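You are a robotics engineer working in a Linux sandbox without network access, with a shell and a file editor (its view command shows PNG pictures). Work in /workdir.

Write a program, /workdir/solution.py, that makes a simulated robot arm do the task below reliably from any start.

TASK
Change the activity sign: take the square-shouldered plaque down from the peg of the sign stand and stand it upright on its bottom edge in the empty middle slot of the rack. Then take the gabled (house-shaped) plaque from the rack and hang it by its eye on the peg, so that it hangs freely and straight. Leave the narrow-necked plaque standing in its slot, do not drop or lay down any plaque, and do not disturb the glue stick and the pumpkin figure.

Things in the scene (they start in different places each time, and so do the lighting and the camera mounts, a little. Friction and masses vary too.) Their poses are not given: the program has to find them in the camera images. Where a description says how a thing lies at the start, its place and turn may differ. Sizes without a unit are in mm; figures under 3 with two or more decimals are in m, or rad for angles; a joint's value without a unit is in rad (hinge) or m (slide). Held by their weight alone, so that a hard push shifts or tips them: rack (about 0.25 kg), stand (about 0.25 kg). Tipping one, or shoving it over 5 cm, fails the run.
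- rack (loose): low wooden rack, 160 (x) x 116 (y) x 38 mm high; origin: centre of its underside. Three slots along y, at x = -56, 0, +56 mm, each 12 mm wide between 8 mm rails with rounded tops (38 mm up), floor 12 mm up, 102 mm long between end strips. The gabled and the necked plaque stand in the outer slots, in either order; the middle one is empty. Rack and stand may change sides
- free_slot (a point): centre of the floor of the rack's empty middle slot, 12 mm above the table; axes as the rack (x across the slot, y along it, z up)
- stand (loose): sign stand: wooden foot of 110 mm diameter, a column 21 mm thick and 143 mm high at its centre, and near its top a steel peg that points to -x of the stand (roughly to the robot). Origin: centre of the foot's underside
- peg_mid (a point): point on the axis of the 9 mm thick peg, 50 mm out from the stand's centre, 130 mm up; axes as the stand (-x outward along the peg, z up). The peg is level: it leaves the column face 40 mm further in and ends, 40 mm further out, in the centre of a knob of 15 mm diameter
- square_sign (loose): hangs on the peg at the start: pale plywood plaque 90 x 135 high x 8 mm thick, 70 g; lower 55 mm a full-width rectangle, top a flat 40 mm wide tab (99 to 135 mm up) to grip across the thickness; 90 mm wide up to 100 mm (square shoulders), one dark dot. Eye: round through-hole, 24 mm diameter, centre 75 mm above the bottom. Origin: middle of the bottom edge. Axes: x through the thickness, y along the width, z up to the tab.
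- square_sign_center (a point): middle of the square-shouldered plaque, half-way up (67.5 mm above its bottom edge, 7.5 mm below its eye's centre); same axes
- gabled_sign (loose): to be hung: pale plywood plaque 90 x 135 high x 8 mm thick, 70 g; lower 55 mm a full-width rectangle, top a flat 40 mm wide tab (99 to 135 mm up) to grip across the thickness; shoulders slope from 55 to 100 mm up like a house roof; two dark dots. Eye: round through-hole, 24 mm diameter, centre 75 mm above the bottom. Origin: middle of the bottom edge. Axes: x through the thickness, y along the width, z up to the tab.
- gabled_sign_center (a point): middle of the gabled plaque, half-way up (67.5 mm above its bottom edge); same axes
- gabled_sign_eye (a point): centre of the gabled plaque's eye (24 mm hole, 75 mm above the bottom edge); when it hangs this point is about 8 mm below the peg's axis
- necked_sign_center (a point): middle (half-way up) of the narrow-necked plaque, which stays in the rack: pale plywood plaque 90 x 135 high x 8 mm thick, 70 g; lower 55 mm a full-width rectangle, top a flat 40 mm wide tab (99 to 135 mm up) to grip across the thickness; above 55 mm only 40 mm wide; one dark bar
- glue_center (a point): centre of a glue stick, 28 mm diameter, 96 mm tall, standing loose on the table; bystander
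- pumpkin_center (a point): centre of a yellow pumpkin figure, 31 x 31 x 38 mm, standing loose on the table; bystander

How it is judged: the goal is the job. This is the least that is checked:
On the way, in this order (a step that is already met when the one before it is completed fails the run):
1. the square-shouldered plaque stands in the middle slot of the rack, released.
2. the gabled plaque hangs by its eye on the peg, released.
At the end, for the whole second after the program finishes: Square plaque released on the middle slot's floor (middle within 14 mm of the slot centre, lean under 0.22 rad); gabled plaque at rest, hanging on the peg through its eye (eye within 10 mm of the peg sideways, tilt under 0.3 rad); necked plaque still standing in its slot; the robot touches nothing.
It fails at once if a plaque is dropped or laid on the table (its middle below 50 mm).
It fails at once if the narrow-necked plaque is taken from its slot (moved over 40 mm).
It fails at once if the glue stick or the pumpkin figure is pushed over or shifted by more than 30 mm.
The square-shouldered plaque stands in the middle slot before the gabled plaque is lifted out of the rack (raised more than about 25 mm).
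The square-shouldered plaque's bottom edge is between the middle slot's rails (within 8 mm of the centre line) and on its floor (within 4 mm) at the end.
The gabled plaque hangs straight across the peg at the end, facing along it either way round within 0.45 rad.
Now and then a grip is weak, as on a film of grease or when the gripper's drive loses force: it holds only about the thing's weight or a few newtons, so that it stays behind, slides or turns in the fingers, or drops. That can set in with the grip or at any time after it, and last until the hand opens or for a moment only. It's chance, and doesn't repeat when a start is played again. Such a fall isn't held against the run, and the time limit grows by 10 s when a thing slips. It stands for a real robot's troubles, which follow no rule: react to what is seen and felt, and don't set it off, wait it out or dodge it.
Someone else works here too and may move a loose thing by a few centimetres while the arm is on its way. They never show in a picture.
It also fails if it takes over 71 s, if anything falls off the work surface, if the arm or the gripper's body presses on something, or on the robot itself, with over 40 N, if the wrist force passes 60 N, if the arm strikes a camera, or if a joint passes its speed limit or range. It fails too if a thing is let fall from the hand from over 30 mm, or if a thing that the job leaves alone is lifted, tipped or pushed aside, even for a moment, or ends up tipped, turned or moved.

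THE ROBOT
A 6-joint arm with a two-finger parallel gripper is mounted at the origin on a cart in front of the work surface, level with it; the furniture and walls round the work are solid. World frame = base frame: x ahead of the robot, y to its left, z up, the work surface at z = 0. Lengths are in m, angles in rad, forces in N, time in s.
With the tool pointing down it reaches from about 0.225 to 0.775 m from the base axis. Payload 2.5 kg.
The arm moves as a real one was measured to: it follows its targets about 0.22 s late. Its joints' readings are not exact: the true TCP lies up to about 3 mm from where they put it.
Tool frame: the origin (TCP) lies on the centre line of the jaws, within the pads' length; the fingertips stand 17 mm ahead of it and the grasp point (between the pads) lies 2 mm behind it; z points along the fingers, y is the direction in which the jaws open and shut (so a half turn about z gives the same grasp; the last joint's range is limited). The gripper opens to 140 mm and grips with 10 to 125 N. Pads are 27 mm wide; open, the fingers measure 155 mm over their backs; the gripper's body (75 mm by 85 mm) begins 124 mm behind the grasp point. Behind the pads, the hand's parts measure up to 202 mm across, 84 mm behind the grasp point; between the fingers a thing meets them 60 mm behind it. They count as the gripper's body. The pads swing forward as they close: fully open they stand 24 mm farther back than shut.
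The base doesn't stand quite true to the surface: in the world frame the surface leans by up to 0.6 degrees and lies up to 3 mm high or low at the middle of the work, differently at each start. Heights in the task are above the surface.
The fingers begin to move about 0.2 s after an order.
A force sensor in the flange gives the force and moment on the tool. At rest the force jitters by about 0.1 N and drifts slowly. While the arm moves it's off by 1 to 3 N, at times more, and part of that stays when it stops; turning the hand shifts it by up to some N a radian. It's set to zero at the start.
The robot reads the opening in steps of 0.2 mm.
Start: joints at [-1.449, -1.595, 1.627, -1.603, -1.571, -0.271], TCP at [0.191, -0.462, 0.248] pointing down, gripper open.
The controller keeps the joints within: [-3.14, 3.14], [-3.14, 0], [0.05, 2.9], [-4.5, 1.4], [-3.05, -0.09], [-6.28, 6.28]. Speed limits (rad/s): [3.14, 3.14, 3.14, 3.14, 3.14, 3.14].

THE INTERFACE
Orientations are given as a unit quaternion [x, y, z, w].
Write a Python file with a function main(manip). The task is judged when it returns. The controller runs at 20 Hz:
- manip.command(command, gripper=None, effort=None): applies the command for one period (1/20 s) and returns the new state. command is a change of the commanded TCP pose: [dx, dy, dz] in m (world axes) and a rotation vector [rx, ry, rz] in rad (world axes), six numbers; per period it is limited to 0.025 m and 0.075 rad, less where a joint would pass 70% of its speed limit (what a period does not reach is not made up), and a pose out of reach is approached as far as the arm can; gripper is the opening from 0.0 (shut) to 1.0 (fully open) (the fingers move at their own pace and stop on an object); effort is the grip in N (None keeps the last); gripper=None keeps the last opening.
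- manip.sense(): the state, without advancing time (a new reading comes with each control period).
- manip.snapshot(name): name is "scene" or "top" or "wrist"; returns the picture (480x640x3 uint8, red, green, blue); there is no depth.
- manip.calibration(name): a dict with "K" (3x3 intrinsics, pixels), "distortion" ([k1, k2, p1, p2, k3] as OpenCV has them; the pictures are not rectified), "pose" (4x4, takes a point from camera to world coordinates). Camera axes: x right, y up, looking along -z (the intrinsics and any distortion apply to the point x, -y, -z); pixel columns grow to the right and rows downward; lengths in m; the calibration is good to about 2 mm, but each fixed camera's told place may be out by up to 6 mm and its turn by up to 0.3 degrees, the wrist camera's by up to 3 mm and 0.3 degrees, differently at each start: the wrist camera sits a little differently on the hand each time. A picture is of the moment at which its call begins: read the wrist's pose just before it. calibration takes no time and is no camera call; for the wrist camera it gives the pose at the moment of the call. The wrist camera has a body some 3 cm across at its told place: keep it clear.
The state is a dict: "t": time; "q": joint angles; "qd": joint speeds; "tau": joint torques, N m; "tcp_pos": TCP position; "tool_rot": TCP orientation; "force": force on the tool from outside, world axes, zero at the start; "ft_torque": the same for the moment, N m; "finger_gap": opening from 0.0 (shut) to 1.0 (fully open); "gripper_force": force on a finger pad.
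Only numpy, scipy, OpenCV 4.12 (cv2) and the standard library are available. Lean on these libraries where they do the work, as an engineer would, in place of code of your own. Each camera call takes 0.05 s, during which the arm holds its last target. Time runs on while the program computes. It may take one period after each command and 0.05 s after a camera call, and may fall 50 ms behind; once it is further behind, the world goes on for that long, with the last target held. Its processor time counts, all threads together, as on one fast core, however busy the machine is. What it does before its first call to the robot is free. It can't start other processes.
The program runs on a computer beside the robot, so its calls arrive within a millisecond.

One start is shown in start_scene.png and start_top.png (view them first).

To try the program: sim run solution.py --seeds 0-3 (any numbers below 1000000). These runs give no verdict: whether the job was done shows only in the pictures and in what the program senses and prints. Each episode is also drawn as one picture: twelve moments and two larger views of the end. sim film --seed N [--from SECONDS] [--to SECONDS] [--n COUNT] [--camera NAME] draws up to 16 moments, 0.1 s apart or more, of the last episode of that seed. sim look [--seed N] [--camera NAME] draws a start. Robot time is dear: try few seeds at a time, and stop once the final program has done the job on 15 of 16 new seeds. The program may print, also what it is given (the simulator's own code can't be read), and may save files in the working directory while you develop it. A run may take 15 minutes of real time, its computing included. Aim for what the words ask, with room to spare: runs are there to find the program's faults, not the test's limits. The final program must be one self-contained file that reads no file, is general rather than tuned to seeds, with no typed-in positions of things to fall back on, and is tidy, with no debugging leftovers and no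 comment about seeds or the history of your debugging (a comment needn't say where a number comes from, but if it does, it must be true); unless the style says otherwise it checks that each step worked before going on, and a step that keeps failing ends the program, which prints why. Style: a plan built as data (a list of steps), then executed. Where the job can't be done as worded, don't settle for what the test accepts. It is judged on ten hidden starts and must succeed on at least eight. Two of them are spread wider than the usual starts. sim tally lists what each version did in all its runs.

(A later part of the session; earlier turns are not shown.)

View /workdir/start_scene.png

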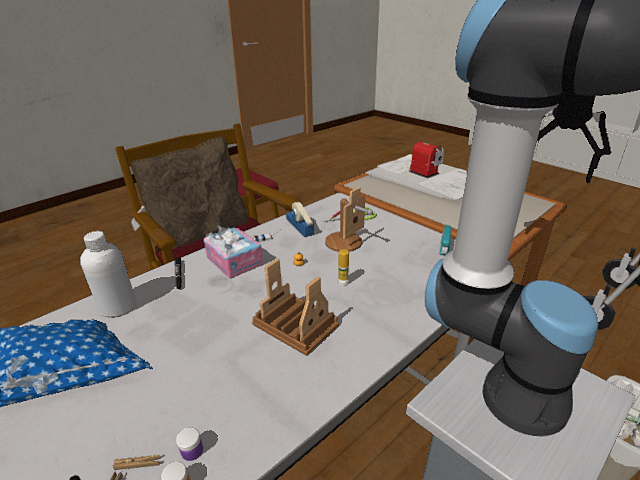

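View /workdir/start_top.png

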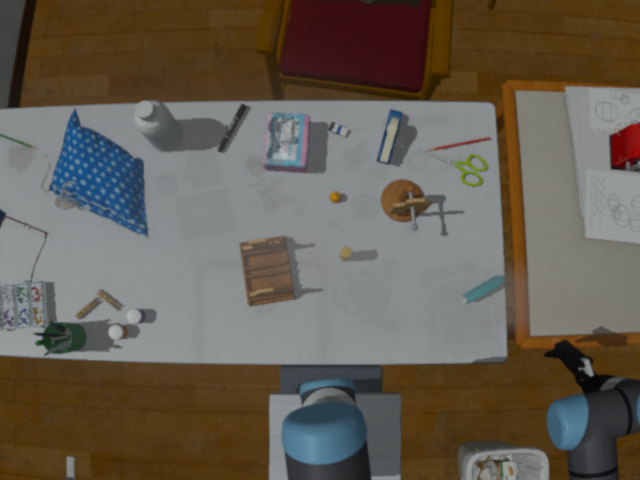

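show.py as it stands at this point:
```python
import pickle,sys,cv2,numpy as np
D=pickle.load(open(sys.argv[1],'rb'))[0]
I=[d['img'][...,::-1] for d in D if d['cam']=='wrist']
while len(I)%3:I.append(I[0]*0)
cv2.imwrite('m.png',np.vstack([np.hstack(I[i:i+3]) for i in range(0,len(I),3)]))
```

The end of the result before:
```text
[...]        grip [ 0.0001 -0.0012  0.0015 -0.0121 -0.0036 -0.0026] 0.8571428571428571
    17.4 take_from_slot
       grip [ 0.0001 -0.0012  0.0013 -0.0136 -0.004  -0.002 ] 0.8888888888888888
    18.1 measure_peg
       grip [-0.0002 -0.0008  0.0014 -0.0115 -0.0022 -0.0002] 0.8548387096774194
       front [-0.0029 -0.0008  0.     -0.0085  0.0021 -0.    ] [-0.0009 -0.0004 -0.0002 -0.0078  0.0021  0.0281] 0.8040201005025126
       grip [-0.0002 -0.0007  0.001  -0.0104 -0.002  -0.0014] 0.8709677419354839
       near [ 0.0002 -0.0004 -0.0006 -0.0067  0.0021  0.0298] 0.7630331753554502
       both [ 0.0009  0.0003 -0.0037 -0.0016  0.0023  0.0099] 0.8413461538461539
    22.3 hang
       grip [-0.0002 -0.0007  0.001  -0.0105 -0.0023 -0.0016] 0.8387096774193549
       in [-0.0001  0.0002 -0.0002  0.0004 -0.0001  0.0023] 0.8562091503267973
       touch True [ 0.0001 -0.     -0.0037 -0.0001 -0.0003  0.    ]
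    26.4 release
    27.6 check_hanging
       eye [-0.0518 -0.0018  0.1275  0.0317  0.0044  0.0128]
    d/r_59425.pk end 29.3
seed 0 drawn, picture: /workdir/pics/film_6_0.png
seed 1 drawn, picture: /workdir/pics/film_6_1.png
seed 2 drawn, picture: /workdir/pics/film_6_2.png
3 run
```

View /workdir/pics/film_6_2.png

```bash
cd /workdir; ls pics; cat > show.py <<'E'
import pickle,sys,cv2,numpy as np
D=pickle.load(open(sys.argv[1],'rb'))[0]
I=[cv2.putText(cv2.resize(d['img'][110:360,130:450,::-1],None,fx=1.2,fy=1.2),d['tag'],(5,20),0,.7,(0,0,255),2) for d in D if d['cam']=='wrist']
while len(I)%5:I.append(I[0]*0)
cv2.imwrite('m.png',np.vstack([np.hstack(I[i:i+5]) for i in range(0,len(I),5)]))
E
python3 show.py d/r_59425.pk; python3 -c "
import pickle,numpy as np
np.set_printoptions(precision=4,suppress=True,linewidth=200)
L=pickle.load(open('d/r_59425.pk','rb'))[1]
print(L[(L[:,0]>12.6)&(L[:,0]<14.2)]);print(L[(L[:,0]>16.6)&(L[:,0]<18.2)]);print(L[(L[:,0]>25)&(L[:,0]<26.9)])"
```

View /workdir/m.png

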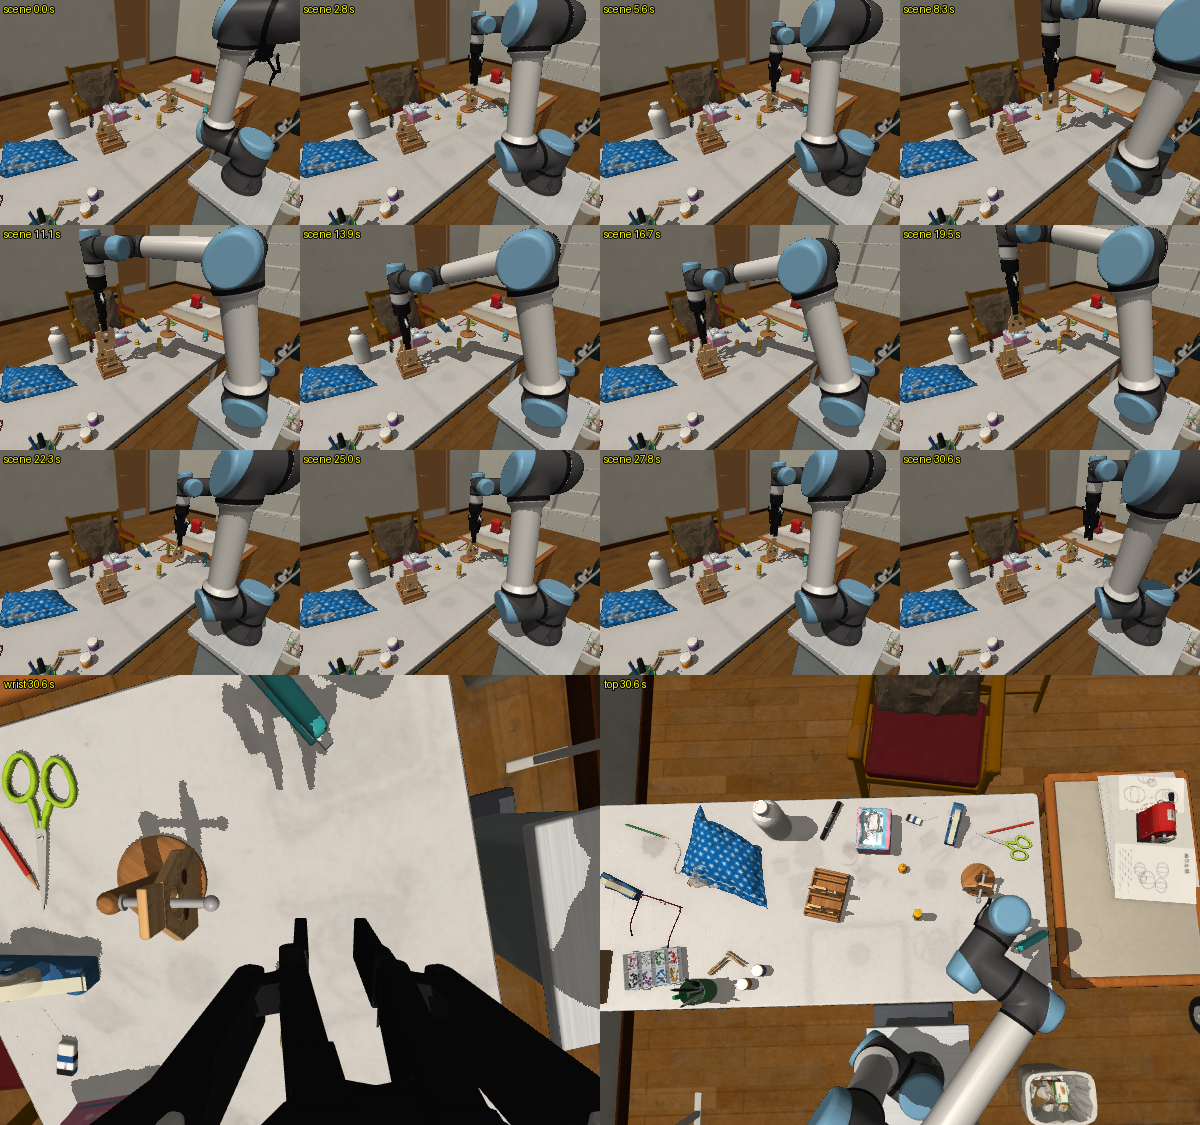

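```text
film_3_0.png
film_3_1.png
film_6_0.png
film_6_1.png
film_6_2.png
look_1.png
look_2.png
look_3.png
look_4.png
look_5.png
look_6.png
look_7.png
look_8.png
[[12.65    0.5708  0.279   0.1447 -1.1588 -1.6184 -0.2122  6.82   36.6604  0.0146 -0.005   0.0232]
 [12.7     0.5708  0.279   0.1424 -1.016  -2.0604 -0.0437  6.82   36.6602  0.0098 -0.0112  0.0297]
 [12.75    0.5708  0.2789  0.1402 -0.5707 -0.9793 -0.6944  6.82   36.66    0.0019 -0.0118  0.0259]
 [12.8     0.5708  0.2789  0.1385 -0.9325 -0.9103 -0.8237  6.82   36.6605  0.01   -0.0243  0.0227]
 [12.85    0.5708  0.2789  0.1371 -1.4552 -1.0967 -0.1     6.82   36.6599  0.0051 -0.0096  0.0358]
 [12.9     0.5708  0.2789  0.1361 -1.1991 -1.1607 -0.8085  6.82   36.6602 -0.0016 -0.0135  0.0211]
 [12.95    0.5708  0.2789  0.1354 -0.7282 -1.7185 -0.5638  6.82   36.6601  0.0096 -0.0057  0.0209]
 [13.      0.5708  0.2789  0.135  -0.7921 -1.5001 -0.7042  6.82   36.6603  0.0021 -0.0088  0.0186]
 [13.05    0.5708  0.2789  0.1347 -0.6968 -1.0073 -0.764   6.82   36.6605  0.0051 -0.0066  0.0278]
 [13.1     0.5708  0.2789  0.1345 -0.8199 -1.2416 -0.4935  6.82   36.6604  0.0069 -0.014   0.0251]
 [13.15    0.5708  0.2789  0.1344 -0.8093 -1.335  -0.5681  6.82   36.6602  0.0087 -0.0035  0.0253]
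 [13.2     0.5708  0.2789  0.1343 -1.0293 -1.263  -0.6753  6.82   36.6606  0.0028 -0.0094  0.0267]
 [13.25    0.5708  0.2789  0.1342 -1.2722 -1.1659 -0.1292  6.82   36.6603  0.001  -0.0039  0.0225]
 [13.3     0.5708  0.2789  0.134  -1.2252 -1.1776 -0.301   6.82   36.6604  0.0119 -0.0132  0.0206]
 [13.35    0.5708  0.2789  0.1338 -1.0931 -1.5148 -0.8384  6.82   36.6608  0.005  -0.0087  0.0247]
 [13.4     0.5708  0.2789  0.1336 -1.0463 -1.6616 -0.1617  6.82   36.6603  0.009  -0.0065  0.033 ]
 [13.45    0.5708  0.2789  0.1333 -1.4765 -1.6621 -0.5096  6.82   36.6602  0.0128 -0.0107  0.0288]
 [13.5     0.5708  0.2789  0.133  -1.1333 -1.4887 -0.3617  6.82   36.6601  0.0092 -0.0094  0.0193]
 [13.55    0.5709  0.2788  0.1328 -1.6929 -2.0956  2.6934  6.82   37.0357 -0.145   0.118   0.0283]
 [13.6     0.571   0.2788  0.1328 -2.0193 -2.4796  4.9196  6.82   37.2835 -0.2038  0.2361  0.0357]
 [13.65    0.5711  0.2788  0.1327 -1.7318 -2.0818  5.2426  6.82   37.318  -0.1853  0.287   0.0444]
 [13.7     0.5711  0.2789  0.1328 -1.4615 -1.9893  3.3848  6.82   37.1249 -0.0908  0.1542  0.0276]
 [13.75    0.571   0.2789  0.1328 -1.2633 -1.4043  2.5294  6.82   36.9996 -0.0139  0.0733  0.0253]
 [13.8     0.571   0.2789  0.1328 -1.0379 -1.4646  1.4582  6.82   36.9102  0.0324  0.0184  0.0284]
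 [13.85    0.5709  0.2789  0.1327 -0.9071 -1.6026  0.0818 16.74    0.      0.0072 -0.013   0.0242]
 [13.9     0.5709  0.2789  0.1327 -0.5366 -1.275  -0.0391 28.365   0.      0.0088 -0.0043  0.0218]
 [13.95    0.5709  0.2789  0.1328 -0.7887 -1.3329 -0.0867 29.915   0.     -0.0038 -0.0026  0.0194]
 [14.      0.5709  0.2789  0.1328 -0.7174 -1.5257 -0.0829 30.07    0.      0.0021 -0.0065  0.023 ]
 [14.05    0.5709  0.2789  0.1328 -0.4494 -1.247   0.1812 30.07    0.      0.0004 -0.0201  0.0295]
 [14.1     0.5709  0.2789  0.1328 -0.592  -1.388   0.0866 30.07    0.      0.0045 -0.0084  0.0254]
 [14.15    0.5708  0.2789  0.1329 -0.5956 -1.2845 -0.1947 30.07    0.      0.0035 -0.0061  0.0206]]
[[16.65    0.6259  0.2693  0.1316 -0.97   -1.3782 -0.0135 30.07    0.      0.0115 -0.0129  0.0247]
 [16.7     0.6259  0.2693  0.1306 -1.0054 -1.2676  0.0959 30.07    0.      0.0018 -0.0197  0.0289]
 [16.75    0.6259  0.2694  0.13   -1.13   -1.6743  0.1149 30.07    0.      0.0066 -0.0213  0.0295]
 [16.8     0.6259  0.2694  0.1296 -1.1674 -1.6563  0.0294 30.07    0.      0.0067 -0.0234  0.0241]
 [16.85    0.6259  0.2694  0.1294 -1.0299 -1.7411  0.115  30.07    0.      0.0042 -0.0219  0.0266]
 [16.95    0.6259  0.2694  0.1291 -1.089  -1.7601  0.06   30.07    0.      0.0006 -0.0102  0.0287]
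 [17.      0.6259  0.2694  0.129  -1.022  -1.9074  0.009  30.07    0.      0.0163 -0.0208  0.024 ]
 [17.05    0.6259  0.2694  0.129  -1.1202 -1.734   0.0033 30.07    0.      0.0003 -0.0225  0.0269]
 [17.1     0.6259  0.2694  0.129  -1.0662 -1.5615 -0.0326 30.07    0.      0.008  -0.0255  0.0298]
 [17.15    0.6259  0.2694  0.1289 -1.1525 -1.3926  0.0095 20.15    0.      0.0028 -0.0156  0.0333]
 [17.2     0.6259  0.2694  0.1289 -1.0841 -1.9282  2.1883  7.75    5.5962 -0.1341 -0.2784  0.0268]
 [17.25    0.626   0.2694  0.1291 -1.2729 -1.53    0.9239  6.975  35.509   0.0214  0.0128  0.0266]
 [17.3     0.626   0.2694  0.129  -1.2084 -1.56    0.7948  6.975  35.4009 -0.002  -0.0277  0.0297]
 [17.35    0.626   0.2694  0.129  -0.8486 -1.4797  1.0991  6.975  35.4038  0.0038 -0.0306  0.0312]
 [17.45    0.626   0.2694  0.129  -1.002  -1.5789  1.0184  6.975  35.4044  0.006  -0.0334  0.0294]
 [17.5     0.6259  0.2694  0.1291 -0.7471 -1.7208 -0.6502  6.975  35.304   0.0056 -0.0529  0.0241]
 [17.55    0.6258  0.2693  0.1293 -1.2022 -1.4453 -1.1952  6.975  35.2826  0.0023 -0.0143  0.0232]
 [17.6     0.6258  0.2693  0.1303 -0.5835 -1.6998 -0.7985  6.975  35.2816  0.011  -0.0093  0.0351]
 [17.65    0.6258  0.2693  0.132  -0.7468 -1.5005 -1.0538  6.975  35.2822 -0.0004 -0.0159  0.0256]
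 [17.7     0.6258  0.2693  0.134  -0.7816 -1.5738 -1.3157  6.975  35.2825  0.0081 -0.0283  0.0205]
 [17.75    0.6259  0.2694  0.136  -1.2131 -1.1526 -1.6139  6.975  35.2826 -0.0032 -0.0334  0.0229]
 [17.8     0.6259  0.2694  0.1376 -1.3633 -1.5108 -0.5391  6.975  35.2826 -0.0037 -0.0295  0.0244]
 [17.85    0.6259  0.2694  0.1387 -1.0453 -1.3926 -0.6535  6.975  35.2821  0.0043 -0.0315  0.0197]
 [17.9     0.6259  0.2694  0.1394 -1.3864 -1.1947 -0.9686  6.975  35.2819 -0.0065 -0.0275  0.0226]
 [17.95    0.6259  0.2694  0.1399 -1.2907 -1.4475 -1.124   6.975  35.2817  0.0002 -0.0274  0.0221]
 [18.      0.6259  0.2694  0.1402 -0.8622 -1.3017 -1.0499  6.975  35.2821  0.0008 -0.0233  0.0258]
 [18.05    0.6259  0.2694  0.1405 -0.7673 -1.3096 -0.8816  6.975  35.2822  0.0036 -0.0207  0.0344]
 [18.15    0.6259  0.2694  0.1407 -0.9608 -1.2494 -1.1852  6.975  35.2822 -0.     -0.0162  0.0253]]
[[25.05    0.5598 -0.1981  0.1676 -1.2424 -1.7466 -0.478   6.975  35.2658  0.0235 -0.0126  0.0219]
 [25.1     0.5598 -0.1981  0.1675 -0.9342 -1.4138 -0.2047  6.975  35.266   0.0185 -0.0143  0.0258]
 [25.15    0.5598 -0.1981  0.1674 -1.0862 -1.2858 -0.7169  6.975  35.2662  0.0164 -0.0096  0.0263]
 [25.2     0.5598 -0.1981  0.1672 -1.1384 -1.3628 -0.7902  6.975  35.2651  0.0142  0.0006  0.0203]
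 [25.25    0.5598 -0.1981  0.1669 -1.1619 -1.4802 -0.9182  6.975  35.266   0.0077 -0.0168  0.0287]
 [25.3     0.5598 -0.1981  0.1667 -1.1435 -1.2118 -1.0951  6.975  35.2658  0.0206 -0.0218  0.0278]
 [25.35    0.5598 -0.1981  0.1664 -1.3718 -1.4918 -1.089   6.975  35.2659  0.0034 -0.0187  0.0324]
 [25.4     0.5598 -0.1981  0.1661 -1.1963 -1.2588 -0.5945  6.975  35.2656  0.0134 -0.0082  0.0241]
 [25.45    0.5598 -0.1981  0.1658 -1.4359 -1.2512 -0.91    6.975  35.2661  0.0117 -0.0156  0.0321]
 [25.5     0.5598 -0.1981  0.1655 -1.7093 -1.3691 -0.2947  6.975  35.2657  0.0126 -0.005   0.0336]
 [25.55    0.5598 -0.1981  0.1652 -1.6164 -1.5693 -0.2799  6.975  35.2652  0.0207 -0.003   0.0243]
 [25.6     0.5598 -0.1981  0.1649 -1.3215 -1.7846 -0.1013  6.975  35.266   0.0029 -0.0031  0.0329]
 [25.65    0.5598 -0.1981  0.1646 -1.343  -1.3475 -0.2909  6.975  35.2656  0.0157 -0.009   0.0319]
 [25.7     0.5598 -0.1981  0.1643 -1.4926 -1.4538 -0.2651  6.975  35.2654  0.0174 -0.0083  0.0247]
 [25.75    0.5598 -0.1981  0.164  -1.3563 -1.5502 -0.207   6.975  35.2658  0.0151 -0.0074  0.0293]
 [25.8     0.5598 -0.1981  0.1638 -1.045  -1.327  -0.2563  6.975  35.2656  0.0126 -0.0138  0.0254]
 [25.85    0.5598 -0.1981  0.1635 -1.0408 -1.351  -0.2698  6.975  35.2659  0.0192 -0.0104  0.0242]
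 [25.9     0.5598 -0.1981  0.1631 -0.772  -1.6703 -0.4171  6.975  35.2658  0.0152 -0.0025  0.0254]
 [25.95    0.5598 -0.1981  0.1628 -0.7524 -1.2696 -0.4759  6.975  35.2657  0.0073  0.0067  0.0236]
 [26.      0.5598 -0.1981  0.1625 -0.653  -1.2515 -0.1661  6.975  35.2654  0.0099  0.0003  0.029 ]
 [26.05    0.5598 -0.1981  0.1623 -0.5122 -1.1986 -0.0446  6.975  35.2653  0.0149 -0.006   0.0333]
 [26.1     0.5598 -0.1981  0.162  -0.6668 -1.5653 -0.2354  6.975  35.2654  0.0296  0.0004  0.0211]
 [26.15    0.5598 -0.1981  0.1616 -0.6882 -1.514  -0.4842  6.975  35.2654  0.0178  0.0072  0.0207]
 [26.2     0.5598 -0.1981  0.1614 -0.8529 -1.7377 -0.2916  6.975  35.2655  0.0142 -0.0061  0.0235]
 [26.25    0.5598 -0.1981  0.1611 -1.1107 -1.7189  0.1164  6.975  35.2765  0.0273  0.0033  0.0151]
 [26.3     0.5598 -0.1981  0.161  -1.4456 -1.413   1.8385  6.975  35.4963  0.0953  0.1315  0.0342]
 [26.35    0.5599 -0.1981  0.161  -1.4646 -1.4622  2.3956  6.975  35.5666  0.1111  0.1576  0.026 ]
 [26.4     0.5599 -0.1981  0.161  -1.8585 -1.2942  2.6143  6.975  35.6203  0.1299  0.196   0.0325]
 [26.45    0.5599 -0.1981  0.161  -1.748  -1.5518  2.6159  6.975  35.6174  0.1357  0.1979  0.0242]
 [26.5     0.5599 -0.1981  0.161  -1.5769 -1.3488  1.9     6.975  35.5934  0.1092  0.1495  0.034 ]
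 [26.55    0.5599 -0.1981  0.161  -1.4785 -1.6234  1.4902  6.975  35.5772  0.0845  0.1052  0.033 ]
 [26.6     0.5599 -0.1981  0.161  -1.3847 -1.6931  1.3227  6.975  35.525   0.0713  0.0873  0.0265]
 [26.65    0.5598 -0.1981  0.161  -1.235  -2.0022  0.0792 16.895   0.      0.0091 -0.0098  0.0367]
 [26.7     0.5598 -0.1981  0.1609 -1.3188 -1.955  -0.1309 28.52    0.      0.0122 -0.0044  0.0361]
 [26.75    0.5598 -0.1981  0.1609 -1.2141 -2.095   0.3119 29.915   0.      0.0222 -0.0078  0.0295]
 [26.8     0.5598 -0.1981  0.161  -1.3448 -1.7825  0.0819 30.07    0.      0.0217 -0.0051  0.0444]
 [26.85    0.5598 -0.1981  0.161  -0.9325 -2.097   0.2527 30.07    0.      0.0106 -0.0026  0.0296]]
```

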